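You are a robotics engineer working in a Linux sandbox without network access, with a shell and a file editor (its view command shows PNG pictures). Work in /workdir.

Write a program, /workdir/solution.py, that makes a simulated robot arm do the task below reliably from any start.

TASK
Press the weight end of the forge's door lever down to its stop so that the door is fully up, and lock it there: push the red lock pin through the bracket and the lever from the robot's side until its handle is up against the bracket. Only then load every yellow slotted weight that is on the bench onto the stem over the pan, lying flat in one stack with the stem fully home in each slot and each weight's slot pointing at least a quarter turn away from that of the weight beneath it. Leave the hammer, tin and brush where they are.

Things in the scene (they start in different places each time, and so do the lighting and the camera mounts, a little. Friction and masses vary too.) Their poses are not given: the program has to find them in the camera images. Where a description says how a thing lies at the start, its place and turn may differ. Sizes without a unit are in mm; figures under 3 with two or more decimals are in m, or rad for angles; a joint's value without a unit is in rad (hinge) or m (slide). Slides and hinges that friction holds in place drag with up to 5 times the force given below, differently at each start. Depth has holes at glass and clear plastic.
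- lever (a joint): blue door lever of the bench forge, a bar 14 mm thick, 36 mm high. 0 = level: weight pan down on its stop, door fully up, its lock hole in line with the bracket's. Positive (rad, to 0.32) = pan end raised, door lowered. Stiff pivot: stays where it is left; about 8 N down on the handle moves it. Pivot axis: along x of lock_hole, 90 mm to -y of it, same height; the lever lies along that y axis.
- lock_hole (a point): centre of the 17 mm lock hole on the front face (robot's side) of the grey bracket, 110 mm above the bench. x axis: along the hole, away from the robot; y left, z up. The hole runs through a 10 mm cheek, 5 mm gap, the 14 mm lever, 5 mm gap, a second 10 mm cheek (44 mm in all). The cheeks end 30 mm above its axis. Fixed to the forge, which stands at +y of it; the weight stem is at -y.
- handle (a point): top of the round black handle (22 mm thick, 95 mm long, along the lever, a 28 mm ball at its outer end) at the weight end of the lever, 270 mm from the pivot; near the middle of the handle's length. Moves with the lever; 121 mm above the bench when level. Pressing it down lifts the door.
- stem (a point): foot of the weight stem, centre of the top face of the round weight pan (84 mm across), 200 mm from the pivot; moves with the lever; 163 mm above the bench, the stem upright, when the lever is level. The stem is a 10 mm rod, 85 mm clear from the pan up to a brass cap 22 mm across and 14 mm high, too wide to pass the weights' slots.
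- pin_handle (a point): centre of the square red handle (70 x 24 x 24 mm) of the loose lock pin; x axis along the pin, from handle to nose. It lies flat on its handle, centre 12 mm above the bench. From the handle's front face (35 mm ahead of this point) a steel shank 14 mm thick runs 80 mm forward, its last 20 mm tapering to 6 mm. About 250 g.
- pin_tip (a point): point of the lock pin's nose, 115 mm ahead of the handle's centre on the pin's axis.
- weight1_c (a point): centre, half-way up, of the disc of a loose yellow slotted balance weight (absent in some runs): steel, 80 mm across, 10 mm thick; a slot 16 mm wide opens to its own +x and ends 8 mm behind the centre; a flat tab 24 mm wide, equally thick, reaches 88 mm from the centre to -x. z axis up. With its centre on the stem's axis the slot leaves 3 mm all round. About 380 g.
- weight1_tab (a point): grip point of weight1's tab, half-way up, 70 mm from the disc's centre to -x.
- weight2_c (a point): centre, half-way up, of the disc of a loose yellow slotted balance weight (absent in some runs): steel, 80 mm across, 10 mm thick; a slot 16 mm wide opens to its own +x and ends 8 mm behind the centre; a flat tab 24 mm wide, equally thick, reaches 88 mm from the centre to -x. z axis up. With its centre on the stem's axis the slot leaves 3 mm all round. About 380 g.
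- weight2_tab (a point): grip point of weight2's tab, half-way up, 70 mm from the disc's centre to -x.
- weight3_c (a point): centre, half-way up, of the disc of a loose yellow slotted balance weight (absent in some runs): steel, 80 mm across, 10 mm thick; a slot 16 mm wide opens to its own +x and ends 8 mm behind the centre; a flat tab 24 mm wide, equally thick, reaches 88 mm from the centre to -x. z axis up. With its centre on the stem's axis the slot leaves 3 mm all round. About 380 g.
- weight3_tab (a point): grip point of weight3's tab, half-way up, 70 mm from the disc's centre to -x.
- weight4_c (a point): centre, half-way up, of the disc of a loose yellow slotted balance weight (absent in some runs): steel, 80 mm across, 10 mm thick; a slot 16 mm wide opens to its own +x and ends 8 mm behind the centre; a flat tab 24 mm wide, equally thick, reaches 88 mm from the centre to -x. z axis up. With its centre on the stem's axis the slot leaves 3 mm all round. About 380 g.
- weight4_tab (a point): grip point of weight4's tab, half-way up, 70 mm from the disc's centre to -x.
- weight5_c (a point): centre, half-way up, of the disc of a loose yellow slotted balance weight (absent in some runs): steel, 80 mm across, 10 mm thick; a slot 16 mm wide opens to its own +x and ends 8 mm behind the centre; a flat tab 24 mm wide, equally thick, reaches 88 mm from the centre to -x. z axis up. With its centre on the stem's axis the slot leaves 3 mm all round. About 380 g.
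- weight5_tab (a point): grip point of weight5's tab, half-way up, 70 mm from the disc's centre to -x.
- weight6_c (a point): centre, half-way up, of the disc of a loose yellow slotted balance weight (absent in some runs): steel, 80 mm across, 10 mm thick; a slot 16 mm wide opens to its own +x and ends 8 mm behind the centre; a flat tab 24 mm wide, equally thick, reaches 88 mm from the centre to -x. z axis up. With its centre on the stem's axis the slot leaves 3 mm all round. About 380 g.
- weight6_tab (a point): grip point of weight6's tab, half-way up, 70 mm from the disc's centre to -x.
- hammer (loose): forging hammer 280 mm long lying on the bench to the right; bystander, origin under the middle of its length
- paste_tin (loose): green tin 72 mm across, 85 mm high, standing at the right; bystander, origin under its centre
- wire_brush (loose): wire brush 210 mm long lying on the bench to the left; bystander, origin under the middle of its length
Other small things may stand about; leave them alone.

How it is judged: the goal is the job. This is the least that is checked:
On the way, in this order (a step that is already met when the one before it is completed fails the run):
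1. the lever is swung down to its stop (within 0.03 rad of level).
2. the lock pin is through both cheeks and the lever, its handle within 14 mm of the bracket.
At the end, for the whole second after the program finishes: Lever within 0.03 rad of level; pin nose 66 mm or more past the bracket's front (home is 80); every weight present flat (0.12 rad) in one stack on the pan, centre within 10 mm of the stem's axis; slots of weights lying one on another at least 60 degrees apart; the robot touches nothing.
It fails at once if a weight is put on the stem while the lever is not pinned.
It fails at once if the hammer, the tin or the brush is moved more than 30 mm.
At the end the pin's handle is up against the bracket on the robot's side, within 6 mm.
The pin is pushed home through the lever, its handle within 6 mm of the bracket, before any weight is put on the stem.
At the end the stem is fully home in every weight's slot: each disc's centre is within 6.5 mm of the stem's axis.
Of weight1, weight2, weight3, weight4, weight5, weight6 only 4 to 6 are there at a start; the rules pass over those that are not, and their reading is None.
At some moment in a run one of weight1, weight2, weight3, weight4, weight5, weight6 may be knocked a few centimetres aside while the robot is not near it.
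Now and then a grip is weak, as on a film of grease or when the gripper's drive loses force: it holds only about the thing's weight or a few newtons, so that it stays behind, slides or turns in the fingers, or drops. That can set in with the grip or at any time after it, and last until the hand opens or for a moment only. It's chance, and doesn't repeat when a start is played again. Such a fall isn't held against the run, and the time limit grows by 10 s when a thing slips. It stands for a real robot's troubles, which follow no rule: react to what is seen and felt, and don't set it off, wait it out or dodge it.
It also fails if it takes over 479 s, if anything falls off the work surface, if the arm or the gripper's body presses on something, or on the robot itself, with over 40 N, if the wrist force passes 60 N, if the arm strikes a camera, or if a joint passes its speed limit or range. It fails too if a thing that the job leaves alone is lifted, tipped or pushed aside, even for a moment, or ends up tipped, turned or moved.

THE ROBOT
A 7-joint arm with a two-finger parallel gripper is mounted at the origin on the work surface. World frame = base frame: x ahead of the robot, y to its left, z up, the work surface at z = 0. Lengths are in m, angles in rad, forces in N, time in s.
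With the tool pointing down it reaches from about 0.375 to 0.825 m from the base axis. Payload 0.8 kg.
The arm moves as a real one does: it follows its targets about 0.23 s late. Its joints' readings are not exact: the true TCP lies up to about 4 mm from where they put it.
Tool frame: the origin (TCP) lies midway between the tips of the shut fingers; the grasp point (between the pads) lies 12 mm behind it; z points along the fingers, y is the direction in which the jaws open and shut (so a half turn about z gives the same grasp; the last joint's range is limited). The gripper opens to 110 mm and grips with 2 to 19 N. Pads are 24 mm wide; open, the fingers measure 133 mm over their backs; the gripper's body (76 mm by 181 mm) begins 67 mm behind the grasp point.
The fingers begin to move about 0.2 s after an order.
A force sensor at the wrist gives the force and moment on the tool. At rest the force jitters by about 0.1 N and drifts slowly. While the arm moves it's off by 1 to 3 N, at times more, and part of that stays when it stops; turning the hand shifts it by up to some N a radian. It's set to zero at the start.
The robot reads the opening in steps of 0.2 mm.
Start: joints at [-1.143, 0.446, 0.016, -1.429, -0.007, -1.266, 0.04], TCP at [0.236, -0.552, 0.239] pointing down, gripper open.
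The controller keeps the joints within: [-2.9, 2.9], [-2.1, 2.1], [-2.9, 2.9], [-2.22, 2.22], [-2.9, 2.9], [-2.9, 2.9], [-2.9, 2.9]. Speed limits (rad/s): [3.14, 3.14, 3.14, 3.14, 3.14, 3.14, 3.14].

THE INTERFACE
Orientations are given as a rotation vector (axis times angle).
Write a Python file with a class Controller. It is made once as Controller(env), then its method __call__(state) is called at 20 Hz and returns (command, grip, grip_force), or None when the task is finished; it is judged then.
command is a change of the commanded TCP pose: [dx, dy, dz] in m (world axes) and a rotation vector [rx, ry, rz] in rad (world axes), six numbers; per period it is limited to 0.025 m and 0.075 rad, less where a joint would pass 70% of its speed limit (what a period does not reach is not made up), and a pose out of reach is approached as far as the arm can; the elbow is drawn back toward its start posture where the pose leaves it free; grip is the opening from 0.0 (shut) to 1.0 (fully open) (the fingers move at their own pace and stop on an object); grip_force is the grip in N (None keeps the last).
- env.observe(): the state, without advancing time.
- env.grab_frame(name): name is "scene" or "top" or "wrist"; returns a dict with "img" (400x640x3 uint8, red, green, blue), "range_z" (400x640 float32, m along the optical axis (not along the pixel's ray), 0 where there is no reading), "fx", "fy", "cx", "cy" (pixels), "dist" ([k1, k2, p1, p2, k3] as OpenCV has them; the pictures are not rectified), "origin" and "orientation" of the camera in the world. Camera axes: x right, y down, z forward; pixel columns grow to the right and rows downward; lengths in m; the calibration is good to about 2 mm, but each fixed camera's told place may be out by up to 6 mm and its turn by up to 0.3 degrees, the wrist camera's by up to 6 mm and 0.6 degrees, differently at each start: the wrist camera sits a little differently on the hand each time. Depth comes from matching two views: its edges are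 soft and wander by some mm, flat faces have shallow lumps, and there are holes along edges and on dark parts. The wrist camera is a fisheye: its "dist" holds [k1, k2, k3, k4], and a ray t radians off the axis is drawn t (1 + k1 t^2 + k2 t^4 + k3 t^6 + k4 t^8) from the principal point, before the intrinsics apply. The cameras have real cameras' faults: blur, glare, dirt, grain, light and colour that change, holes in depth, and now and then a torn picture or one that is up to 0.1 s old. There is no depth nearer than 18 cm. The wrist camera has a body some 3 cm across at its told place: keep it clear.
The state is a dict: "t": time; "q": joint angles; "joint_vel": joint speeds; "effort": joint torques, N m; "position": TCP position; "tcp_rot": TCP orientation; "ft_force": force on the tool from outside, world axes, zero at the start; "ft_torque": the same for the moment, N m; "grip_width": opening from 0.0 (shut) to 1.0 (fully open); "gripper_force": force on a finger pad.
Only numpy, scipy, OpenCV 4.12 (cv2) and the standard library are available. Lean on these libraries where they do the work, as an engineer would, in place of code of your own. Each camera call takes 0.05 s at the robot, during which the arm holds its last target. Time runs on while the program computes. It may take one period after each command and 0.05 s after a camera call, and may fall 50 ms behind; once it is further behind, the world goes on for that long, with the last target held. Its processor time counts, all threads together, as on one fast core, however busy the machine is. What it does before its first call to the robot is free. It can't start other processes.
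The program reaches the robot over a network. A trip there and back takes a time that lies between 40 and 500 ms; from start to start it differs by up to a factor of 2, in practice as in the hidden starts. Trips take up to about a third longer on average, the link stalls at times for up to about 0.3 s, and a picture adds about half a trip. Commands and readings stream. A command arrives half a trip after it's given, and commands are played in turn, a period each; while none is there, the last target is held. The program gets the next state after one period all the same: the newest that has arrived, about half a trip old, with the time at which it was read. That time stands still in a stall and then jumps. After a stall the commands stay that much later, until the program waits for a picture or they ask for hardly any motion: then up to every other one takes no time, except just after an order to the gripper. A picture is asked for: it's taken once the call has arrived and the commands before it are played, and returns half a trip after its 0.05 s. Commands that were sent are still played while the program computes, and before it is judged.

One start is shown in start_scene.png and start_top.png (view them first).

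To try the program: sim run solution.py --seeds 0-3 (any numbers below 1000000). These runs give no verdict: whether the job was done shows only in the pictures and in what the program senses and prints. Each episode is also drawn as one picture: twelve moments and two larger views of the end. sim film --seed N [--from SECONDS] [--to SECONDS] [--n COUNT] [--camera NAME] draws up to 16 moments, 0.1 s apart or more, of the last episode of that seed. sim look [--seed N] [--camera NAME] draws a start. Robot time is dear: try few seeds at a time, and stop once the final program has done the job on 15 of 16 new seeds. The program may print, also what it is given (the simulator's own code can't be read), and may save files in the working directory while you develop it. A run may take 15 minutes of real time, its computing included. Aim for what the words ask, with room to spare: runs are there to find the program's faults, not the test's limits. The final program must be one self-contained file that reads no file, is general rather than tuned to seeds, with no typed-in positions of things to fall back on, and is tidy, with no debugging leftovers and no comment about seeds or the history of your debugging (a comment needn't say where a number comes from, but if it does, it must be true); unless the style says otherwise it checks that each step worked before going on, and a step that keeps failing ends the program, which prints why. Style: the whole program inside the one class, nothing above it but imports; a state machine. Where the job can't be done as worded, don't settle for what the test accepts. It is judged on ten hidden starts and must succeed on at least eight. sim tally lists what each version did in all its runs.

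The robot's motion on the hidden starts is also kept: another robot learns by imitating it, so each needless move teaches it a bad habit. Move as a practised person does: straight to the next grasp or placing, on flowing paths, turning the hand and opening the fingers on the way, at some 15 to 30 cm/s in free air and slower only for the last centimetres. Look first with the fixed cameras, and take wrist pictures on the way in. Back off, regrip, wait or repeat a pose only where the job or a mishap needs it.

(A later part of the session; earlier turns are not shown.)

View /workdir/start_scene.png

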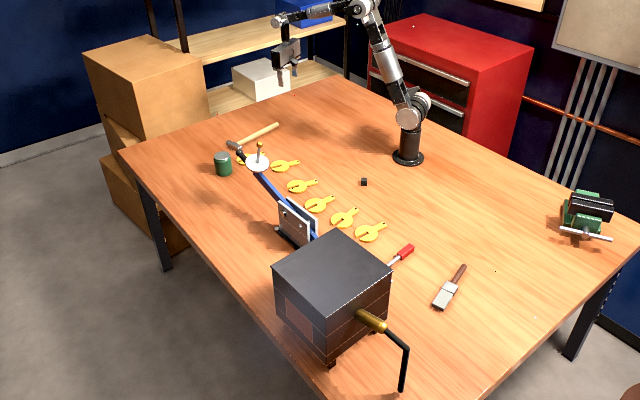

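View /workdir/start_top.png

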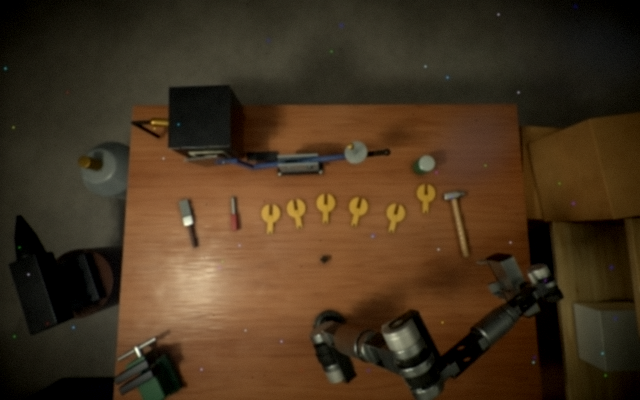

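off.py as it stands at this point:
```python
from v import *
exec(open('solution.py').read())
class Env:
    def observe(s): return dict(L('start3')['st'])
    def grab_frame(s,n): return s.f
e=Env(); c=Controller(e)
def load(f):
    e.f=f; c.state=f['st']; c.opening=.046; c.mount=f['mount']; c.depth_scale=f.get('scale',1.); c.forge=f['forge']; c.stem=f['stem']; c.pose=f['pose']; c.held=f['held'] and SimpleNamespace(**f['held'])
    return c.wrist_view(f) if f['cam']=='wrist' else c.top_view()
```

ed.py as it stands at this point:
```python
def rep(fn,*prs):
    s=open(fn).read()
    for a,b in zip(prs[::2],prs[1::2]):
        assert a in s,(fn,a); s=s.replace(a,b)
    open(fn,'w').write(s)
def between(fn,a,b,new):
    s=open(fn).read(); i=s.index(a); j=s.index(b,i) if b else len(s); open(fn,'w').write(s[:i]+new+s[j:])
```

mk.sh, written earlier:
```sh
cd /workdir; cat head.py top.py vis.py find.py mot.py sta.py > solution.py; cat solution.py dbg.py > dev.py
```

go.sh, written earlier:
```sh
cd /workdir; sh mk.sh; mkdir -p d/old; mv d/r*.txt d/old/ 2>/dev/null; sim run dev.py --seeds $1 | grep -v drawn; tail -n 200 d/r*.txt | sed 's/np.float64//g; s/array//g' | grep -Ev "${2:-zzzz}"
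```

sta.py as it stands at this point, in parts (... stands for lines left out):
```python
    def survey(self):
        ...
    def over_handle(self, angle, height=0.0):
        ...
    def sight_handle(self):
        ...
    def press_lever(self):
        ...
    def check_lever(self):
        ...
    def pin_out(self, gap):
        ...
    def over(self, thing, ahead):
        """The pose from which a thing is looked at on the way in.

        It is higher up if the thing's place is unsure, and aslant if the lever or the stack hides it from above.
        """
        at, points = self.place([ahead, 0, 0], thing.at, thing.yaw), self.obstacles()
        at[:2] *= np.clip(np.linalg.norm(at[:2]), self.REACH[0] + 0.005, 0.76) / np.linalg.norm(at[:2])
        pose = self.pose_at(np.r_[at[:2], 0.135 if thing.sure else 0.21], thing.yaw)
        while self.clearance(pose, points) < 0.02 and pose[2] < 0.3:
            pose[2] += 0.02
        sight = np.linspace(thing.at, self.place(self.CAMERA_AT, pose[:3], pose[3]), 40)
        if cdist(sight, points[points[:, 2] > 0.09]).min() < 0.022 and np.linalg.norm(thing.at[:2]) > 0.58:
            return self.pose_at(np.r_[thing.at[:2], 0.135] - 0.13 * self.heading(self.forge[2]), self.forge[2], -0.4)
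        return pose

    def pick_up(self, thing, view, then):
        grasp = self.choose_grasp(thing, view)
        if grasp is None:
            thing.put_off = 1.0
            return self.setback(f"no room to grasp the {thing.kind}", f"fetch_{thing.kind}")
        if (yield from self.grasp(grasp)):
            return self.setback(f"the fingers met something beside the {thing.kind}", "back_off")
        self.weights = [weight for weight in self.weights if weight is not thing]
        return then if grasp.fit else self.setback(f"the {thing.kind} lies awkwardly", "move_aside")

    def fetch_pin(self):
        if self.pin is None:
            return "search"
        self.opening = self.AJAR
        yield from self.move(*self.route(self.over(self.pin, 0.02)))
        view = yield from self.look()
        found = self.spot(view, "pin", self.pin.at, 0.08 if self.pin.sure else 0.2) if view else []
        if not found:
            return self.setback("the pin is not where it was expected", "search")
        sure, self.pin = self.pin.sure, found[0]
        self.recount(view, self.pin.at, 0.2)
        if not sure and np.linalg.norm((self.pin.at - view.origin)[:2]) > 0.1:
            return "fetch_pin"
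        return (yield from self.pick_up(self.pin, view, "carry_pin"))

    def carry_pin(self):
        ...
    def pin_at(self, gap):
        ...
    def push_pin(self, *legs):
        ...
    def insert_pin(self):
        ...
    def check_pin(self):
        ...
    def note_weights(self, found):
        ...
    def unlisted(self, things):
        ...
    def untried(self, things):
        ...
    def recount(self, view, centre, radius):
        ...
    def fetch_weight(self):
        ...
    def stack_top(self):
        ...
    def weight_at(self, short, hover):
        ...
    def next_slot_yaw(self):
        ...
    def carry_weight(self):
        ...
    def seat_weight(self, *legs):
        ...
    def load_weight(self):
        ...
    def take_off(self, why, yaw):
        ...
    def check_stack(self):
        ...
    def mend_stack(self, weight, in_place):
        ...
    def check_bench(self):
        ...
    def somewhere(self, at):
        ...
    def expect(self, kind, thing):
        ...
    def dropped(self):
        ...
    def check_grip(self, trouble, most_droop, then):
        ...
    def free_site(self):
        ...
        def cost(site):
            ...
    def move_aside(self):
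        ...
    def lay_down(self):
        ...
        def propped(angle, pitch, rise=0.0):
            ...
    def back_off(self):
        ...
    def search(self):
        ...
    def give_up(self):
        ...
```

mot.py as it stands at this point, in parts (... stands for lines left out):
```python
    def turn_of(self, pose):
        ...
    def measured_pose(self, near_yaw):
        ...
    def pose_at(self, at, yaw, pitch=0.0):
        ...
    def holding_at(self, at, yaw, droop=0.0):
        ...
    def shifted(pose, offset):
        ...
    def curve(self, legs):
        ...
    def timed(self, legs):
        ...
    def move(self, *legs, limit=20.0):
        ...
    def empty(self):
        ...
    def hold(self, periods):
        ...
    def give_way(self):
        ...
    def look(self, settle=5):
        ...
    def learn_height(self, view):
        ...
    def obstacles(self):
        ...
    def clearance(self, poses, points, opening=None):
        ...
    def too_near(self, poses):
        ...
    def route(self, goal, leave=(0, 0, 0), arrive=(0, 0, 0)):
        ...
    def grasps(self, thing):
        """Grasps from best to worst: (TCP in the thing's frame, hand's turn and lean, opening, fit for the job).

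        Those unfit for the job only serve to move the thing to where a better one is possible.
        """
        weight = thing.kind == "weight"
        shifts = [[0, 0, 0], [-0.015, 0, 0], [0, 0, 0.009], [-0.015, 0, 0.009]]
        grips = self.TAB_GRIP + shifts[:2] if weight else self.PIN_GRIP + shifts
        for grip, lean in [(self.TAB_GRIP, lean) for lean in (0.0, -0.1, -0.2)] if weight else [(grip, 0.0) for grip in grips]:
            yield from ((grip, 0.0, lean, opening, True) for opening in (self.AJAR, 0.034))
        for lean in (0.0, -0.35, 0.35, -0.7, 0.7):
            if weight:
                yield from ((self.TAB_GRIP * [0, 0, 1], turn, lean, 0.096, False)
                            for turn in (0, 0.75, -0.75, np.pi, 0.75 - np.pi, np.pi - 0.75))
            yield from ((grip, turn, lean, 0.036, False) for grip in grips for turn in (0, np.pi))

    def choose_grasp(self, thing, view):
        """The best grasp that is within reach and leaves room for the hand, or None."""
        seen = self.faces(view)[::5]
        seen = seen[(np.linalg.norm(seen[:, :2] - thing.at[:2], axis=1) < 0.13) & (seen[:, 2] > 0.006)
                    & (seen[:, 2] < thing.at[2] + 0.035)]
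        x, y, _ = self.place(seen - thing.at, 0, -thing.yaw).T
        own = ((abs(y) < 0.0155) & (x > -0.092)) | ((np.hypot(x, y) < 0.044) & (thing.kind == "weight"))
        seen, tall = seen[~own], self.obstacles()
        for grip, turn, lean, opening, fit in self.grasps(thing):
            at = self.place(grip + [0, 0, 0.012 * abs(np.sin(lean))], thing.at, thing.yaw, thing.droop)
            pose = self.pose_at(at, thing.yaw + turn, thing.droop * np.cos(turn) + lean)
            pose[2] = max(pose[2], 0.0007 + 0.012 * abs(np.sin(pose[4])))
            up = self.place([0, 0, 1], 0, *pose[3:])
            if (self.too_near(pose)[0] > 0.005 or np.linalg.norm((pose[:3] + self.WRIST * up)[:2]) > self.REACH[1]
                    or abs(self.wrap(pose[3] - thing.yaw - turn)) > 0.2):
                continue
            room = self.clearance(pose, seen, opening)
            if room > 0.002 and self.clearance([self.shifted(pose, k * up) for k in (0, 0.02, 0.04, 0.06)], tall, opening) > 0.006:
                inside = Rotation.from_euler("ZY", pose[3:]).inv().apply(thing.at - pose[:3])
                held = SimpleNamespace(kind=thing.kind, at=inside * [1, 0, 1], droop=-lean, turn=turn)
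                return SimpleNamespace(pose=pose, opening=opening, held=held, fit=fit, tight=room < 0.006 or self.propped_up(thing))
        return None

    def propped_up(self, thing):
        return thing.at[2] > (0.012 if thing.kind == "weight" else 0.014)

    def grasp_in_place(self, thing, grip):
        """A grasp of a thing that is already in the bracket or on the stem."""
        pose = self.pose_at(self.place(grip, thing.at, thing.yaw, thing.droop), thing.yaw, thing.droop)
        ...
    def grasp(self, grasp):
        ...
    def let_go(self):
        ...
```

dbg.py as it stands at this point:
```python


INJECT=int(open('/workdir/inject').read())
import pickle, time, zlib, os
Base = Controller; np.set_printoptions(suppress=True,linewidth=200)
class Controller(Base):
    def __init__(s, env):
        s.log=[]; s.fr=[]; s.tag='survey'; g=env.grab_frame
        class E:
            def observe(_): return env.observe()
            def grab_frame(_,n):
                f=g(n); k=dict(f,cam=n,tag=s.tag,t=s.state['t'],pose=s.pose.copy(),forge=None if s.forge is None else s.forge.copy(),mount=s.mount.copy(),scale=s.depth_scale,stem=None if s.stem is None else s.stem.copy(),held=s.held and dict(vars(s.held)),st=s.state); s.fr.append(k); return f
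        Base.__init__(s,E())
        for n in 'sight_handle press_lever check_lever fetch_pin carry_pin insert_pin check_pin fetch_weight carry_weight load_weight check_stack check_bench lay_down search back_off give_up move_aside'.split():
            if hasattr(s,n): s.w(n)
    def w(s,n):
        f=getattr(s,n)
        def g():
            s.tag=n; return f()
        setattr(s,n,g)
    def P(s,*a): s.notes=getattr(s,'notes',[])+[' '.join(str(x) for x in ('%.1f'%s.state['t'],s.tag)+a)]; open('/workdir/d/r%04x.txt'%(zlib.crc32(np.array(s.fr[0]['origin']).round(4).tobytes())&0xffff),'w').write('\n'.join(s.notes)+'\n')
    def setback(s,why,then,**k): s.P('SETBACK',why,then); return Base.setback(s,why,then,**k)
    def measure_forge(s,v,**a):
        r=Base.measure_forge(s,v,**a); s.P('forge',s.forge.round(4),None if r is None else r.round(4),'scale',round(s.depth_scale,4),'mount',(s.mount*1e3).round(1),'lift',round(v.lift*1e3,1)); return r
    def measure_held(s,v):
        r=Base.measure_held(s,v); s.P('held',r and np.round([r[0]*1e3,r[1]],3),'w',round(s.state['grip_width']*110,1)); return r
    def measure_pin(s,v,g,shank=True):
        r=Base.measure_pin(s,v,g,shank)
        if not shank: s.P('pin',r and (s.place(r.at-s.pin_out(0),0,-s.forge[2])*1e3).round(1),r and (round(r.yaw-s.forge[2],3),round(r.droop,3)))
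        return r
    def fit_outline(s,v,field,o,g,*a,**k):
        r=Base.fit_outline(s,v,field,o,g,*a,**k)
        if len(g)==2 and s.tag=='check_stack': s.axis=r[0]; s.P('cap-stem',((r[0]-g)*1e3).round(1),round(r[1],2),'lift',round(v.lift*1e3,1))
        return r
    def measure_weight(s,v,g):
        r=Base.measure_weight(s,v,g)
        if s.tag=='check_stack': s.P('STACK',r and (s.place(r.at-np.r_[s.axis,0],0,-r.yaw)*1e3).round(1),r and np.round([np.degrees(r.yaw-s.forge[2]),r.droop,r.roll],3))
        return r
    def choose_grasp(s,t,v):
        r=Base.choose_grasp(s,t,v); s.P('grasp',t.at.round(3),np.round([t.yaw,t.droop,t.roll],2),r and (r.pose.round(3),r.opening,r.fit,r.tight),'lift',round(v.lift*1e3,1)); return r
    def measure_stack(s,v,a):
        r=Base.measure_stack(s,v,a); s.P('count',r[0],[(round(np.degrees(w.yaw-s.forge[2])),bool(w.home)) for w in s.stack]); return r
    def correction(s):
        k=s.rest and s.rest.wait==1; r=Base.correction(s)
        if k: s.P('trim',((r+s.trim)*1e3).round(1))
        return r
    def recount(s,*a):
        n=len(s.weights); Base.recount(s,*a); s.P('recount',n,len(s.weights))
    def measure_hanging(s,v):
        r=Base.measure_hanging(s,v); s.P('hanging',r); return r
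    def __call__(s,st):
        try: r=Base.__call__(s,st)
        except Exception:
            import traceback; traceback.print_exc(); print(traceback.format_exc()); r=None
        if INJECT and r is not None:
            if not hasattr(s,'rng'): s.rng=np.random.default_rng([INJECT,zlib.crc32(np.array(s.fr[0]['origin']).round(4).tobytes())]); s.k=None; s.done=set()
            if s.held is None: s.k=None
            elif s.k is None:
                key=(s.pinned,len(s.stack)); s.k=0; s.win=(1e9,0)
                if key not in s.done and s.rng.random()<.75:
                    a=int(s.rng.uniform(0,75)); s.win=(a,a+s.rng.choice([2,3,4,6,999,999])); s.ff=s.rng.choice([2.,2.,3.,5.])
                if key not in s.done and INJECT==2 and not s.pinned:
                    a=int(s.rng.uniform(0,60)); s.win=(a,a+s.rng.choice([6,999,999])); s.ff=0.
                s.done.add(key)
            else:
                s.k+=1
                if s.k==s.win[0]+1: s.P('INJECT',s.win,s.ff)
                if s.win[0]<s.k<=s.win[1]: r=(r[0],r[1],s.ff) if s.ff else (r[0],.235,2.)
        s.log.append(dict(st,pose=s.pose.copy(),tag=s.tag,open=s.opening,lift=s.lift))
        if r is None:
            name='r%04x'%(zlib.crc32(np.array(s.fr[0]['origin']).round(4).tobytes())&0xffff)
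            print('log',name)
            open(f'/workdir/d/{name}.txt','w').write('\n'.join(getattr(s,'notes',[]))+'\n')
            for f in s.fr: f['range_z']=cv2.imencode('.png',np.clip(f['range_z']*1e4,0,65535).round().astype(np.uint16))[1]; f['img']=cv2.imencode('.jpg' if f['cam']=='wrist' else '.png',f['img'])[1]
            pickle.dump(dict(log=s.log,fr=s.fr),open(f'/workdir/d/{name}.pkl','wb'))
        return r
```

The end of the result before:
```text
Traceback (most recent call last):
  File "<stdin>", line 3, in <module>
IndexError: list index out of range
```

```bash
cd /workdir && python3 - <<'E'
from off import *
d=L('rbe23'); f=[f for f in d['fr'] if abs(f['t']-114.4)<.1 and f['cam']=='wrist'][0]; v=load(f)
print(c.pose,c.stem,c.forge)
for r in (.28,.3,.35):
  G=c.glimpse(v,'weight',c.pose[:3],r); print([(g.at[:2].round(3).tolist(),round(g.yaw,2),bool(c.measure_weight(v,g))) for g in G])
w=c.thing(np.r_[c.stem[:2],.01]+[0,0,0],2.,'weight')
c.clutter=np.zeros((0,3)); c.pinned=True; c.stack=[c.thing(np.r_[c.stem[:2],.173+.01*i],c.forge[2]+(-1)**i*1.05) for i in range(4)]
print(c.over(w,-.05))
import time
rng=np.random.default_rng(0); ok=0; v.points=v.points*0
for i in range(30):
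    w=c.thing(np.r_[c.stem[:2]+rng.uniform(-.05,.05,2),.01],rng.uniform(-3.14,3.14),'weight');  t=time.time(); g=c.choose_grasp(w,v)
    print((w.at-c.stem)[:2].round(3),round(w.yaw,2),g and (g.pose.round(2),g.opening,g.fit),round(time.time()-t,2))
E
```

```text
[ 0.3977 -0.335   0.35   -0.7     0.    ] [ 0.6206 -0.0641  0.1632] [0.6087 0.1363 0.057  0.001 ]
[([0.59, -0.069], np.float64(1.57), True), ([0.342, -0.567], np.float64(-0.35), False), ([0.384, -0.531], np.float64(2.79), False)]
[([0.588, -0.067], np.float64(1.57), True), ([0.342, -0.567], np.float64(-0.35), False), ([0.384, -0.531], np.float64(2.79), False)]
[([0.588, -0.067], np.float64(1.57), True), ([0.342, -0.567], np.float64(-0.35), False), ([0.384, -0.531], np.float64(2.79), False)]
[ 0.4908 -0.0715  0.135   0.057  -0.4   ]
[ 0.014 -0.023] -2.88 (array([ 0.69, -0.07,  0.  ,  0.26,  0.35]), 0.036, False) 0.02
[-0.048  0.031] 2.59 (array([ 0.57, -0.03,  0.01,  0.2 , -0.7 ]), 0.096, False) 0.03
[0.011 0.023] 0.27 (array([ 0.57, -0.06,  0.  , -2.87,  0.35]), 0.036, False) 0.03
[0.044 0.032] -3.12 (array([ 0.72, -0.03,  0.  ,  0.02,  0.  ]), 0.036, False) 0.01
[ 0.036 -0.047] 1.44 None 0.03
[-0.032  0.036] 0.26 (array([ 0.52, -0.05,  0.  ,  0.26, -0.35]), 0.036, False) 0.02
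[-0.02  -0.008] -2.96 (array([ 0.65, -0.06,  0.  ,  0.18,  0.35]), 0.036, False) 0.02
[-0.038  0.017] 0.92 (array([ 0.58, -0.05,  0.01,  0.17, -0.7 ]), 0.096, False) 0.03
[ 0.012 -0.012] 3.12 (array([ 0.69, -0.08,  0.  , -0.02,  0.35]), 0.036, False) 0.02
[0.048 0.019] 0.94 (array([ 0.67, -0.05,  0.  ,  0.19,  0.35]), 0.096, False) 0.02
[ 0.019 -0.011] -2.29 (array([ 0.68, -0.02,  0.  ,  0.85,  0.35]), 0.036, False) 0.02
[0.022 0.003] -1.19 None 0.04
[-0.001  0.039] 2.73 (array([ 0.67, -0.05,  0.  , -0.42,  0.35]), 0.036, False) 0.03
[-0.014  0.007] -1.12 None 0.04
[ 0.009 -0.016] -0.68 None 0.03
[ 0.039 -0.027] 0.77 (array([ 0.66, -0.09,  0.  ,  0.02,  0.35]), 0.096, False) 0.02
[-0.042  0.033] 1.8 None 0.04
[-0.026  0.038] -2.77 (array([ 0.66, -0.  ,  0.  ,  0.37,  0.35]), 0.036, False) 0.03
[-0.016 -0.035] -0.31 (array([ 0.54, -0.08,  0.  ,  2.66,  0.35]), 0.036, False) 0.02
[ 0.03  -0.027] -2.81 (array([ 0.71, -0.07,  0.  ,  0.33,  0.  ]), 0.036, False) 0.01
[-0.01 -0.03] -2.57 None 0.03
[ 0.008 -0.02 ] 1.08 None 0.03
[-0.03   0.044] -0.85 None 0.03
[-0.039  0.013] 2.68 (array([ 0.58, -0.05,  0.01, -0.46, -0.7 ]), 0.096, False) 0.03
[-0.006  0.045] -0.0 None 0.03
[-0.007  0.012] 3.11 (array([ 0.67, -0.05,  0.  , -0.03,  0.35]), 0.036, False) 0.02
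[ 0.045 -0.004] 1.62 None 0.03
[-0.     0.003] 1.79 None 0.03
[-0.009  0.023] 1.33 None 0.04
[ 0.043 -0.039] 1.44 None 0.03
```

```bash
cd /workdir && python3 - <<'E'
from ed import *
rep('sta.py','''        if cdist(sight, points[points[:, 2] > 0.09]).min() < 0.022 and np.linalg.norm(thing.at[:2]) > 0.58:
            return self.pose_at(np.r_[thing.at[:2], 0.135] - 0.13 * self.heading(self.forge[2]), self.forge[2], -0.4)
        return pose
''','''        if cdist(sight, points[points[:, 2] > 0.09]).min() > 0.022:
            return pose
        pose = self.pose_at(np.r_[thing.at[:2], 0.135] - 0.13 * self.heading(self.forge[2]), self.forge[2], -0.4)
        return self.shifted(pose, [0, 0, 2.5 * max(self.too_near(pose)[0], 0)])
''')
rep('mot.py','for turn in (0, 0.75, -0.75, np.pi, 0.75 - np.pi, np.pi - 0.75))','for turn in (0, 0.5, -0.5, 0.9, -0.9, np.pi, 2.65, -2.65, 2.25, -2.25))')
E
sh go.sh 8,12,13 'cap-stem|forge|trim|recount|count|STACK'
```

```text
seed 8: ran (135.54 s, 4.63 s of it while the program computed)
  peaks (forces smoothed over 0.04 s; joint_speed as a share of its limit): {'wrist_N': 19.61, 'joint_speed': 0.51}
  printed:
    20.1 s: the pin does not sit right in the fingers
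    25.8 s: the pin is not where it was expected
    42.8 s: the weight does not sit right in the fingers
    91.9 s: the weight slipped out
    117.1 s: the weight slipped out
    Done: lever pinned, 5 weights on the stem.
    log rbe23
seed 12: ran (121.85 s, 4.67 s of it while the program computed)
  peaks (forces smoothed over 0.04 s; joint_speed as a share of its limit): {'wrist_N': 26.45, 'joint_speed': 0.68}
  printed:
    20.4 s: the pin does not sit right in the fingers
    21.3 s: the pin slipped out
    38.9 s: the weight lies awkwardly
    41.5 s: the weight slipped out
    46.2 s: the weight lies awkwardly
    48.4 s: the weight does not sit right in the fingers
    Done: lever pinned, 5 weights on the stem.
    log ra788
seed 13: ran (149.92 s, 4.81 s of it while the program computed)
  peaks (forces smoothed over 0.04 s; joint_speed as a share of its limit): {'wrist_N': 40.14, 'joint_speed': 0.58}
  printed:
    24.1 s: the pin is not in the bracket
    54.6 s: the weight does not sit right in the fingers
    78.2 s: the weight does not sit right in the fingers
    86.2 s: a weight is not where it was expected
    93.1 s: the weight lies awkwardly
    117.8 s: the weight slipped out
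    Done: lever pinned, 5 weights on the stem.
    log r9176
3 run
==> d/r9176.txt <==
15.4 fetch_pin grasp [0.476 0.437 0.012] [-0.19 -0.01  0.  ] (([ 0.487,  0.435,  0.003, -0.186, -0.007]), 0.046, True, np.False_) lift -2.0
20.3 carry_pin held [-0.86  -0.075] w 23.9
20.7 insert_pin INJECT (41, np.int64(1040)) 0.0
24.1 check_pin SETBACK the pin is not in the bracket fetch_pin
27.9 fetch_pin grasp [0.536 0.222 0.012] [-0.2 -0.   0. ] (([ 0.548,  0.219,  0.003, -0.201, -0.002]), 0.046, True, np.False_) lift -2.0
32.4 carry_pin held [-1.92  -0.109] w 24.1
36.2 check_pin pin [ 3.   0.1 -4.2] ((-0.002), (-0.079))
39.1 fetch_weight grasp [ 0.526 -0.246  0.01 ] [-0.36 -0.    0.  ] (([ 0.477, -0.228,  0.001, -0.361, -0.001]), 0.046, True, np.False_) lift -1.9
43.9 carry_weight held [ 0.092 -0.003] w 23.9
49.8 fetch_weight grasp [0.513 0.047 0.01 ] [0.34 0.   0.01] (([0.463, 0.029, 0.001, 0.337, 0.001]), 0.046, True, np.False_) lift -1.8
52.6 carry_weight INJECT (12, np.int64(18)) 3.0
54.6 carry_weight held None w 23.7
54.6 carry_weight SETBACK the weight does not sit right in the fingers lay_down
56.5 lay_down hanging 1.0957367814950763
62.2 fetch_weight grasp [0.515 0.051 0.01 ] [0.37 0.   0.  ] (([0.466, 0.032, 0.001, 0.365, 0.   ]), 0.046, True, np.False_) lift -1.8
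67.3 carry_weight held [ 0.188 -0.003] w 23.9
73.5 fetch_weight grasp [ 0.532 -0.37   0.01 ] [-0.08  0.    0.  ] (([ 0.479, -0.365,  0.001, -0.083,  0.   ]), 0.046, True, np.False_) lift -2.0
78.2 carry_weight held [-0.769  0.218] w 23.9
78.2 carry_weight SETBACK the weight does not sit right in the fingers lay_down
79.6 lay_down INJECT (62, np.int64(66)) 2.0
80.0 lay_down hanging 1.6210194634912931
86.2 fetch_weight SETBACK a weight is not where it was expected fetch_weight
90.1 fetch_weight grasp [ 0.572 -0.254  0.01 ] [ 2.82 -0.   -0.  ] (([ 0.572, -0.254,  0.001, -2.564, -0.001]), 0.096, False, np.False_) lift -2.3
93.1 fetch_weight SETBACK the weight lies awkwardly move_aside
102.1 fetch_weight grasp [ 0.522 -0.242  0.01 ] [-0.36 -0.   -0.  ] (([ 0.472, -0.224,  0.001, -0.356, -0.002]), 0.046, True, np.False_) lift -1.9
106.9 carry_weight held [ 0.746 -0.013] w 23.9
113.4 fetch_weight grasp [0.479 0.165 0.01 ] [ 0.02  0.   -0.  ] (([0.426, 0.163, 0.001, 0.023, 0.001]), 0.046, True, np.False_) lift -1.8
117.0 carry_weight INJECT (25, np.int64(1024)) 2.0
117.8 carry_weight SETBACK the weight slipped out fetch_weight
122.7 fetch_weight grasp [0.468 0.123 0.01 ] [ 2.3 -0.   0. ] (([ 0.503,  0.083,  0.001,  2.3  , -0.001]), 0.046, True, np.False_) lift -1.8
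129.0 carry_weight held [1.497 0.024] w 23.7
135.6 fetch_weight grasp [0.477 0.296 0.01 ] [ 0.27 -0.   -0.  ] (([ 0.426,  0.282,  0.001,  0.27 , -0.   ]), 0.046, True, np.False_) lift -1.8
142.3 carry_weight held [0.939 0.022] w 23.7

==> d/ra788.txt <==
15.7 fetch_pin grasp [0.438 0.369 0.012] [0.36 0.   0.  ] (([0.449, 0.373, 0.003, 0.36 , 0.001]), 0.046, True, np.False_) lift -2.9
19.2 carry_pin INJECT (19, np.int64(25)) 0.0
20.4 carry_pin held [2.398 0.156] w 25.9
20.4 carry_pin SETBACK the pin does not sit right in the fingers lay_down
21.3 lay_down SETBACK the pin slipped out fetch_pin
24.8 fetch_pin grasp [0.458 0.22  0.012] [ 0.33 -0.    0.  ] (([ 0.469,  0.224,  0.003,  0.331, -0.001]), 0.046, True, np.False_) lift -2.9
29.6 carry_pin held [-0.546 -0.063] w 23.9
33.4 check_pin pin [ 0.8  0.4 -4.3] ((0.002), (-0.076))
36.0 fetch_weight grasp [0.559 0.036 0.01 ] [0.5 0.  0. ] (([ 0.5  ,  0.003,  0.005,  0.505, -0.349]), 0.036, False, np.False_) lift -3.2
38.9 fetch_weight SETBACK the weight lies awkwardly move_aside
40.6 move_aside hanging 0.6386676399736416
41.5 move_aside SETBACK the weight slipped out fetch_weight
43.2 fetch_weight grasp [0.561 0.037 0.01 ] [ 0.46 -0.    0.  ] (([ 0.5  ,  0.007,  0.005,  0.456, -0.35 ]), 0.036, False, np.False_) lift -3.0
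46.2 fetch_weight SETBACK the weight lies awkwardly move_aside
48.4 move_aside hanging 1.7048129207027582
48.4 move_aside SETBACK the weight does not sit right in the fingers lay_down
50.2 lay_down hanging 1.6272896715229572
58.3 fetch_weight grasp [0.53  0.139 0.01 ] [-0.4  0.  -0. ] (([ 0.481,  0.16 ,  0.001, -0.404,  0.   ]), 0.046, True, np.False_) lift -2.9
63.9 carry_weight held [0.439 0.003] w 23.7
70.2 fetch_weight grasp [ 0.537 -0.194  0.01 ] [-0.12 -0.    0.  ] (([ 0.485, -0.187,  0.001, -0.124, -0.001]), 0.046, True, np.False_) lift -2.9
75.2 carry_weight held [ 0.448 -0.   ] w 23.9
77.1 load_weight INJECT (73, np.int64(75)) 2.0
81.9 fetch_weight grasp [ 0.473 -0.324  0.01 ] [-0.28 -0.    0.  ] (([ 0.423, -0.309,  0.001, -0.285, -0.   ]), 0.046, True, np.False_) lift -2.9
88.4 carry_weight held [0.107 0.002] w 23.9
95.7 fetch_weight grasp [ 0.52  -0.445  0.01 ] [ 0.21  0.   -0.  ] (([ 0.468, -0.456,  0.001,  0.211,  0.001]), 0.046, True, np.False_) lift -3.0
101.2 carry_weight held [1.689 0.001] w 23.9
102.8 load_weight INJECT (71, np.int64(74)) 2.0
108.0 fetch_weight grasp [0.433 0.376 0.01 ] [0.14 0.   0.  ] (([0.381, 0.369, 0.001, 0.142, 0.   ]), 0.046, True, np.False_) lift -2.8
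113.7 carry_weight held [0.003 0.   ] w 23.9
115.0 load_weight INJECT (68, np.int64(1067)) 5.0

==> d/rbe23.txt <==
15.7 fetch_pin grasp [0.419 0.415 0.012] [-0.15  0.    0.  ] (([ 0.431,  0.413,  0.003, -0.147,  0.002]), 0.046, True, np.False_) lift -2.4
18.7 carry_pin INJECT (14, np.int64(1013)) 0.0
20.1 carry_pin held None w 25.9
20.1 carry_pin SETBACK the pin does not sit right in the fingers lay_down
21.8 lay_down hanging 0.0
25.8 fetch_pin SETBACK the pin is not where it was expected search
28.6 fetch_pin grasp [0.435 0.279 0.012] [0.12 0.   0.  ] (([0.447, 0.281, 0.003, 0.12 , 0.001]), 0.046, True, np.False_) lift -2.3
32.7 carry_pin held [-1.21  -0.089] w 23.9
36.5 check_pin pin [ 1.8  0.3 -4.3] ((-0.009), (-0.08))
38.7 fetch_weight grasp [ 0.533 -0.006  0.01 ] [-0.4  0.   0. ] (([ 0.484,  0.014,  0.001, -0.396,  0.   ]), 0.046, True, np.False_) lift -2.3
42.8 carry_weight held [-0.056  0.238] w 23.7
42.8 carry_weight SETBACK the weight does not sit right in the fingers lay_down
42.9 lay_down INJECT (29, np.int64(31)) 3.0
45.0 lay_down hanging 1.3747741591890519
53.5 fetch_weight grasp [ 0.489 -0.112  0.01 ] [0.06 0.   0.  ] (([ 0.436, -0.115,  0.001,  0.062,  0.001]), 0.046, True, np.False_) lift -2.2
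58.4 carry_weight held [ 0.091 -0.006] w 23.9
64.8 fetch_weight grasp [0.471 0.202 0.01 ] [-0.17 -0.    0.  ] (([ 0.419,  0.211,  0.001, -0.168, -0.001]), 0.046, True, np.False_) lift -2.3
69.3 carry_weight held [ 0.298 -0.005] w 23.9
70.4 load_weight INJECT (56, np.int64(59)) 3.0
75.6 fetch_weight grasp [ 0.543 -0.229  0.01 ] [ 0.16  0.   -0.  ] (([ 0.491, -0.237,  0.001,  0.163,  0.001]), 0.046, True, np.False_) lift -2.4
80.3 carry_weight held [ 0.32  -0.012] w 23.9
86.9 fetch_weight grasp [ 0.462 -0.445  0.01 ] [-0.34  0.   -0.  ] (([ 0.412, -0.428,  0.001, -0.341,  0.002]), 0.046, True, np.False_) lift -2.5
91.0 carry_weight INJECT (38, np.int64(1037)) 2.0
91.9 carry_weight SETBACK the weight slipped out fetch_weight
97.0 fetch_weight grasp [0.353 0.064 0.01 ] [ 2.3 -0.   0. ] (([ 0.389,  0.024,  0.001,  2.301, -0.   ]), 0.046, True, np.False_) lift -2.1
103.2 carry_weight held [-0.263  0.002] w 23.9
110.0 fetch_weight grasp [0.418 0.412 0.01 ] [-0.18 -0.    0.  ] (([ 0.366,  0.422,  0.001, -0.175, -0.   ]), 0.046, True, np.False_) lift -2.3
115.7 carry_weight INJECT (67, np.int64(73)) 2.0
117.1 carry_weight SETBACK the weight slipped out fetch_weight
122.0 fetch_weight grasp [ 0.425 -0.316  0.01 ] [-2.13 -0.   -0.  ] (([ 0.454, -0.271,  0.001, -2.129, -0.001]), 0.046, True, np.False_) lift -2.4
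128.0 carry_weight held [ 0.174 -0.021] w 23.9
```

```bash
cd /workdir && python3 - <<'E'
from off import *
d=L('ra788'); e.f=d['fr'][0]; v=c.top_view(); print([w.at.round(3) for w in c.find_weights(*c.bench_plan(v))])
f=[f for f in d['fr'] if abs(f['t']-36)<.1][0]; v=load(f); print(c.forge,c.stem); c.clutter=np.zeros((0,3)); c.pinned=True
w=c.spot(v,'weight',np.array([.559,.036,.01]),.11)[0]; T=c.obstacles()
for lean in (0,-.1,-.2,-.3,-.4):
  p=c.pose_at(c.place(c.TAB_GRIP+[0,0,.012*abs(np.sin(lean))],w.at,w.yaw),w.yaw,lean); up=c.place([0,0,1],0,*p[3:])
  cl=[c.clearance(p,t[None],.046) for t in T]
  print(lean,[round(c.clearance(c.shifted(p,k*up),T,.046),4) for k in (0,.02,.04,.06)],T[np.argmin(cl)].round(3),c.too_near(p))
import matplotlib
E
cat gr.py
```

```text
[array([ 0.469, -0.323,  0.01 ]), array([ 0.533, -0.195,  0.01 ]), array([ 0.517, -0.443,  0.01 ]), array([0.485, 0.129, 0.01 ]), array([0.557, 0.037, 0.01 ])]
[ 0.6134  0.1816 -0.0692  0.0005] [ 0.5995 -0.0178  0.1631]
0 [np.float64(-0.0175), np.float64(-0.0175), np.float64(-0.0175), np.float64(-0.0175)] [ 0.564 -0.04   0.163] [-0.1277]
-0.1 [np.float64(-0.0054), np.float64(-0.0026), np.float64(-0.0015), np.float64(-0.0015)] [0.577 0.018 0.163] [-0.1025]
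-0.2 [np.float64(-0.0026), np.float64(0.0047), np.float64(0.0139), np.float64(0.0139)] [0.567 0.009 0.163] [-0.0775]
-0.3 [np.float64(0.0021), np.float64(0.0117), np.float64(0.0285), np.float64(0.0285)] [0.567 0.009 0.163] [-0.0531]
-0.4 [np.float64(0.0061), np.float64(0.0217), np.float64(0.03), np.float64(0.03)] [ 0.561 -0.002  0.163] [-0.0295]
from v import *
import sys
d=L(sys.argv[1]); l=d['log']
for i in range(1,len(l)):
  if l[i]['open']==0 and l[i-1]['open']>0 and l[i]['tag']=='fetch_weight':
    j=i
    while l[j]['gripper_force']<5 and j<len(l)-60: j+=1
    b=l[j-12]; print('t %.1f z %.1f'%(l[i]['t'],(l[j+2]['position'][2]+l[j]['lift'])*1e3))
    S=l[j-2:j+50:4]
    print('   z ',' '.join('%5.0f'%((x['position'][2]+x['lift'])*1e3) for x in S)); print('   w ',' '.join('%5.1f'%(x['grip_width']*110) for x in S)); print('   gf',' '.join('%5.1f'%(x['gripper_force']) for x in S));print('   Fz',' '.join('%5.1f'%(x['ft_force'][2]-b['ft_force'][2]) for x in S))
    print('   My',' '.join('%5.2f'%(-Rot.from_rotvec(x['tcp_rot']).inv().apply(x['ft_torque']-b['ft_torque'])[1]) for x in S))
Traceback (most recent call last):
  File "<stdin>", line 9, in <module>
ModuleNotFoundError: No module named 'matplotlib'
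```

```bash
cd /workdir && python3 - <<'E'
from ed import *
between('mot.py','    def choose_grasp','        for grip, turn, lean, opening, fit in','''    def covered(self, thing, points):
        """Which of the points lie on the thing or within a few millimetres of it, seen from above."""
        x, y, _ = self.place(points - thing.at, 0, -thing.yaw).T
        if thing.kind == "pin":
            return (abs(y) < 0.0155) & (abs(x - 0.04) < 0.08)
        return ((abs(y) < 0.0155) & (abs(x + 0.046) < 0.046)) | (np.hypot(x, y) < 0.044)

    def surroundings(self, thing, view):
        """Points of whatever else a picture shows lying low around the thing."""
        seen = self.faces(view)[::5]
        seen = seen[(np.linalg.norm(seen[:, :2] - thing.at[:2], axis=1) < 0.22) & (seen[:, 2] > 0.006)
                    & (seen[:, 2] < thing.at[2] + 0.035)]
        return seen[~self.covered(thing, seen)]

    def choose_grasp(self, thing, seen):
        """The best grasp that is within reach and leaves room for the hand, or None."""
        tall = self.obstacles()
''')
rep('mot.py','    def propped_up','''    def choose_drag(self, thing, grasp, seen):
        """The shortest clear slide along the bench that brings the thing to where it can be gripped well, or None."""
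        points = np.vstack([seen, self.obstacles()])
        for distance in (-0.035, 0.035, -0.06, 0.06, -0.09, 0.09, -0.13):
            shifts = np.outer(np.linspace(0.2, 1, 5), distance * self.heading(self.forge[2]))
            places = [self.thing(thing.at + shift, thing.yaw, thing.kind) for shift in shifts]
            poses = [self.shifted(grasp.pose, shift) for shift in shifts]
            if (not any(self.covered(place, seen).any() for place in places) and self.too_near(poses).max() < 0.005
                    and self.clearance(poses, points, grasp.opening) > 0.002):
                better = self.choose_grasp(places[-1], seen)
                if better and better.fit and better.pose[4] > -0.05:
                    return shifts[-1]
        return None

    def propped_up''')
between('sta.py','    def pick_up','    def fetch_pin','''    def pick_up(self, thing, view, then):
        """Grip a thing for the job, or else so as to drag or carry it to where that can be done."""
        seen = self.surroundings(thing, view)
        grasp = self.choose_grasp(thing, seen)
        if grasp is None:
            thing.put_off = 1.0
            return self.setback(f"no room to grasp the {thing.kind}", f"fetch_{thing.kind}")
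        drag = None if grasp.fit or self.propped_up(thing) else self.choose_drag(thing, grasp, seen)
        if (yield from self.grasp(grasp)):
            return self.setback(f"the fingers met something beside the {thing.kind}", "back_off")
        if drag is not None:
            yield from self.move((self.shifted(self.pose, drag), self.SLOW, 0), limit=10)
            yield from self.let_go()
            thing.at, thing.put_off = thing.at + drag, -1.0
            return self.setback(f"the {thing.kind} had to be drawn clear", "back_off")
        self.weights = [weight for weight in self.weights if weight is not thing]
        return then if grasp.fit else self.setback(f"the {thing.kind} lies awkwardly", "move_aside")

''')
rep('dbg.py',"""r=Base.choose_grasp(s,t,v); s.P('grasp',t.at.round(3),np.round([t.yaw,t.droop,t.roll],2),r and (r.pose.round(3),r.opening,r.fit,r.tight),'lift',round(v.lift*1e3,1)); return r""","""r=Base.choose_grasp(s,t,v); s.P('grasp',t.at.round(3),np.round([t.yaw,t.droop,t.roll],2),r and (r.pose.round(3),r.opening,r.fit,bool(r.tight))); return r""")
E
sh mk.sh; cat > t15.py <<'E'
from off import *
import glob,os,time
fs=[(os.path.basename(p)[:-4]) for p in sorted(glob.glob('d/s*.pkl')+glob.glob('d/r*.pkl'))]
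for n in fs:
  d=L(n); e.f=f=d['top'] if 'top' in d else d['fr'][0]; c=Controller(e)
  try: next(c.survey())
  except StopIteration: pass
  c.forge[3]=0; c.stem=c.on_lever(c.STEM,c.forge); out=[]; seen=np.zeros((0,3)); c.opening=.046
  W=sorted(c.weights,key=lambda w:np.linalg.norm((w.at-c.stem)[:2])); c.pin.kind='pin'; c.pin.at[2]=.012
  for w in [c.pin]+W:
    w.kind=w.kind or 'weight'; g=c.choose_grasp(w,seen); o=c.over(w,-.05 if w.kind=='weight' else .02)
    s='.' if g and g.fit and abs(g.pose[4])<.01 else 'NONE' if not g else 'lean%.1f'%g.pose[4] if g.fit else 'drag%s'%c.choose_drag(w,g,seen)
    out.append(s+('A' if o[4] else '^' if o[2]>.14 else ''))
    if w.kind=='pin': c.pinned=True
    else: c.stack.append(c.thing(np.r_[c.stem[:2],c.stack_top()+.01],c.forge[2]+(-1)**len(c.stack)*1.05))
  print(n,c.forge[:3].round(2),out)
E
python3 t15.py
```

```text
r006d [ 0.66  0.11 -0.05] ['.', '.', '.', '.', '.', '.']
r1e43 [0.62 0.17 0.09] ['.', '.', '.', '.', '.', '.']
r301d [ 0.64  0.04 -0.11] ['.', '.', '.', '.', '.', '.']
r3b80 [0.63 0.04 0.03] ['.', '.', '.', '.', '.', '.']
r6aaa [ 0.66  0.12 -0.02] ['.', '.', '.', '.', '.', 'lean-0.1']
r7e91 [0.67 0.09 0.06] ['.', '.', '.', '.', '.A', '.']
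r862c [ 0.66  0.07 -0.09] ['.', '.', '.', '.', 'lean-0.1']
r9176 [ 0.66  0.09 -0.04] ['.', '.', '.', '.', '.', '.']
ra788 [ 0.61  0.18 -0.05] ['.', 'drag[-0.0349  0.0019 -0.    ]^', '.', '.', '.', '.']
rbe23 [0.61 0.13 0.07] ['.', '.', '.', '.', '.', '.']
rc095 [ 0.61  0.09 -0.07] ['.^', '.', '.', '.', '.', '.A']
rd461 [ 0.68  0.03 -0.07] ['.', '.', '.', '.', '.', '.']
re223 [ 0.68  0.11 -0.09] ['.', '.', '.', '.', '.', '.', '.']
rffc8 [ 0.64  0.08 -0.05] ['.', '.', '.', '.', '.']
s1109 [ 0.68  0.11 -0.03] ['.', '.', '.', '.', '.', '.']
s18b1 [ 0.63  0.01 -0.  ] ['.^', '.', '.', '.', '.', '.']
s1b5d [0.66 0.07 0.02] ['.', '.', '.', '.', '.']
s2228 [0.62 0.08 0.06] ['.', '.', '.', 'lean-0.1', '.', '.']
s2c49 [0.67 0.14 0.01] ['.', '.', '.', '.', '.', '.']
s3855 [0.69 0.08 0.02] ['.', '.', '.', '.', '.']
s44c0 [ 0.66  0.06 -0.06] ['.', '.', 'lean-0.1', '.', '.', '.A', '.']
s4c92 [ 0.64  0.02 -0.03] ['.', '.', '.', '.', '.']
s4cfe [0.71 0.12 0.01] ['.', '.', '.', '.', '.', '.']
s4f83 [ 0.62  0.07 -0.06] ['.', '.', '.', '.', '.']
s54ee [0.67 0.11 0.05] ['.', '.', '.', '.', '.', '.']
s6414 [ 0.65  0.09 -0.06] ['.', '.', '.', '.', '.', '.', '.']
s6c90 [ 0.7   0.14 -0.07] ['.', '.', '.', '.']
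s6d87 [ 0.71  0.08 -0.06] ['.', '.', '.', '.']
s7396 [ 0.68  0.12 -0.08] ['.', '.', '.', '.', '.']
sa136 [ 0.69  0.15 -0.03] ['.', '.', '.', '.', '.']
sb5ed [0.67 0.14 0.05] ['.', '.', '.', '.', '.', '.']
sbedc [ 0.66  0.12 -0.03] ['.', '.', '.', '.', '.', '.', '.']
sca27 [0.58 0.06 0.02] ['drag[-0.035  -0.0008 -0.    ]A', '.', '.', '.', '.', '.A', '.']
se755 [0.63 0.02 0.08] ['drag[-0.0349 -0.0028 -0.    ]^', '.', '.', '.', '.A', '.']
se81d [0.64 0.12 0.03] ['.', '.', '.', '.', '.', '.A']
sea06 [ 0.65  0.11 -0.08] ['.', 'lean-0.1', '.', '.', '.', '.']
sfc73 [0.62 0.18 0.1 ] ['.', 'lean-0.2', 'drag[-0.0348 -0.0035 -0.    ]A', '.', '.', '.']
sff1b [0.63 0.04 0.03] ['.', '.', '.', '.', '.']
start0 [0.63 0.04 0.01] ['.', '.', '.', '.', '.', '.']
start1 [ 0.61  0.09 -0.07] ['.^', '.', '.', '.', '.', '.A']
start2 [0.62 0.17 0.1 ] ['.^', '.', '.', '.', '.', '.']
start3 [ 0.66  0.07 -0.09] ['.', '.', '.', '.', '.']
start4 [ 0.64  0.08 -0.04] ['.', '.', '.', '.', '.']
start5 [ 0.68  0.11 -0.09] ['.', '.', '.', '.', '.', '.', '.']
```

```bash
cd /workdir && python3 - <<'E'
from ed import *
rep('mot.py','''        for grip, lean in [(self.TAB_GRIP, lean) for lean in (0.0, -0.1, -0.2)] if weight else [(grip, 0.0) for grip in grips]:
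            yield from ((grip, 0.0, lean, opening, True) for opening in (self.AJAR, 0.034))
''','''        for lean in (0.0, -0.1, -0.2):
            for grip in grips[:1] if weight else grips:
                yield from ((grip, 0.0, lean, opening, True) for opening in (self.AJAR, 0.034))
''')
E
sh mk.sh; python3 t15.py | grep -E 'drag|lean|NONE'; ls -tr d/s*.pkl | cat -n | awk '{printf "%s:%s ",$1+99,$2}'; ls -l --time-style=full-iso d/s[0-9a-f]*.pkl | sort -k7 | head -8; nproc
```

```text
r6aaa [ 0.66  0.12 -0.02] ['.', '.', '.', '.', '.', 'lean-0.1']
r862c [ 0.66  0.07 -0.09] ['.', '.', '.', '.', 'lean-0.1']
ra788 [ 0.61  0.18 -0.05] ['.', 'drag[-0.0349  0.0019 -0.    ]^', '.', '.', '.', '.']
s2228 [0.62 0.08 0.06] ['.', '.', '.', 'lean-0.1', '.', '.']
s44c0 [ 0.66  0.06 -0.06] ['.', '.', 'lean-0.1', '.', '.', '.A', '.']
sca27 [0.58 0.06 0.02] ['drag[-0.035  -0.0008 -0.    ]A', '.', '.', '.', '.', '.A', '.']
se755 [0.63 0.02 0.08] ['lean-0.1^', '.', '.', '.', '.A', '.']
sea06 [ 0.65  0.11 -0.08] ['.', 'lean-0.1', '.', '.', '.', '.']
sfc73 [0.62 0.18 0.1 ] ['.', 'lean-0.2', 'drag[-0.0348 -0.0035 -0.    ]A', '.', '.', '.']
100:d/start0.pkl 101:d/start1.pkl 102:d/start2.pkl 103:d/start3.pkl 104:d/start4.pkl 105:d/start5.pkl 106:d/s7396.pkl 107:d/sbedc.pkl 108:d/se755.pkl 109:d/se81d.pkl 110:d/s44c0.pkl 111:d/s4cfe.pkl 112:d/sb5ed.pkl 113:d/s18b1.pkl 114:d/s1109.pkl 115:d/sa136.pkl 116:d/s2c49.pkl 117:d/s1b5d.pkl 118:d/sea06.pkl 119:d/sca27.pkl 120:d/s54ee.pkl 121:d/s2228.pkl 122:d/sfc73.pkl 123:d/s4c92.pkl 124:d/s6c90.pkl 125:d/s6d87.pkl 126:d/sff1b.pkl 127:d/s3855.pkl 128:d/s4f83.pkl 129:d/s6414.pkl -rw-r--r-- 1 agent agent 1792575 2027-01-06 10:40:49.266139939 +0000 d/s7396.pkl
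-rw-r--r-- 1 agent agent 1792575 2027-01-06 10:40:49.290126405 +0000 d/sbedc.pkl
-rw-r--r-- 1 agent agent 1792575 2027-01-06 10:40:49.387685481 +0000 d/se755.pkl
-rw-r--r-- 1 agent agent 1792575 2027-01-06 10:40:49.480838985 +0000 d/se81d.pkl
-rw-r--r-- 1 agent agent 1792575 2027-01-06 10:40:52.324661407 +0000 d/s44c0.pkl
-rw-r--r-- 1 agent agent 1792575 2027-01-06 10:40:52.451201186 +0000 d/s4cfe.pkl
-rw-r--r-- 1 agent agent 1792575 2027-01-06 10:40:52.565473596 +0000 d/sb5ed.pkl
-rw-r--r-- 1 agent agent 1792575 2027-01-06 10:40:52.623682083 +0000 d/s18b1.pkl
4
```

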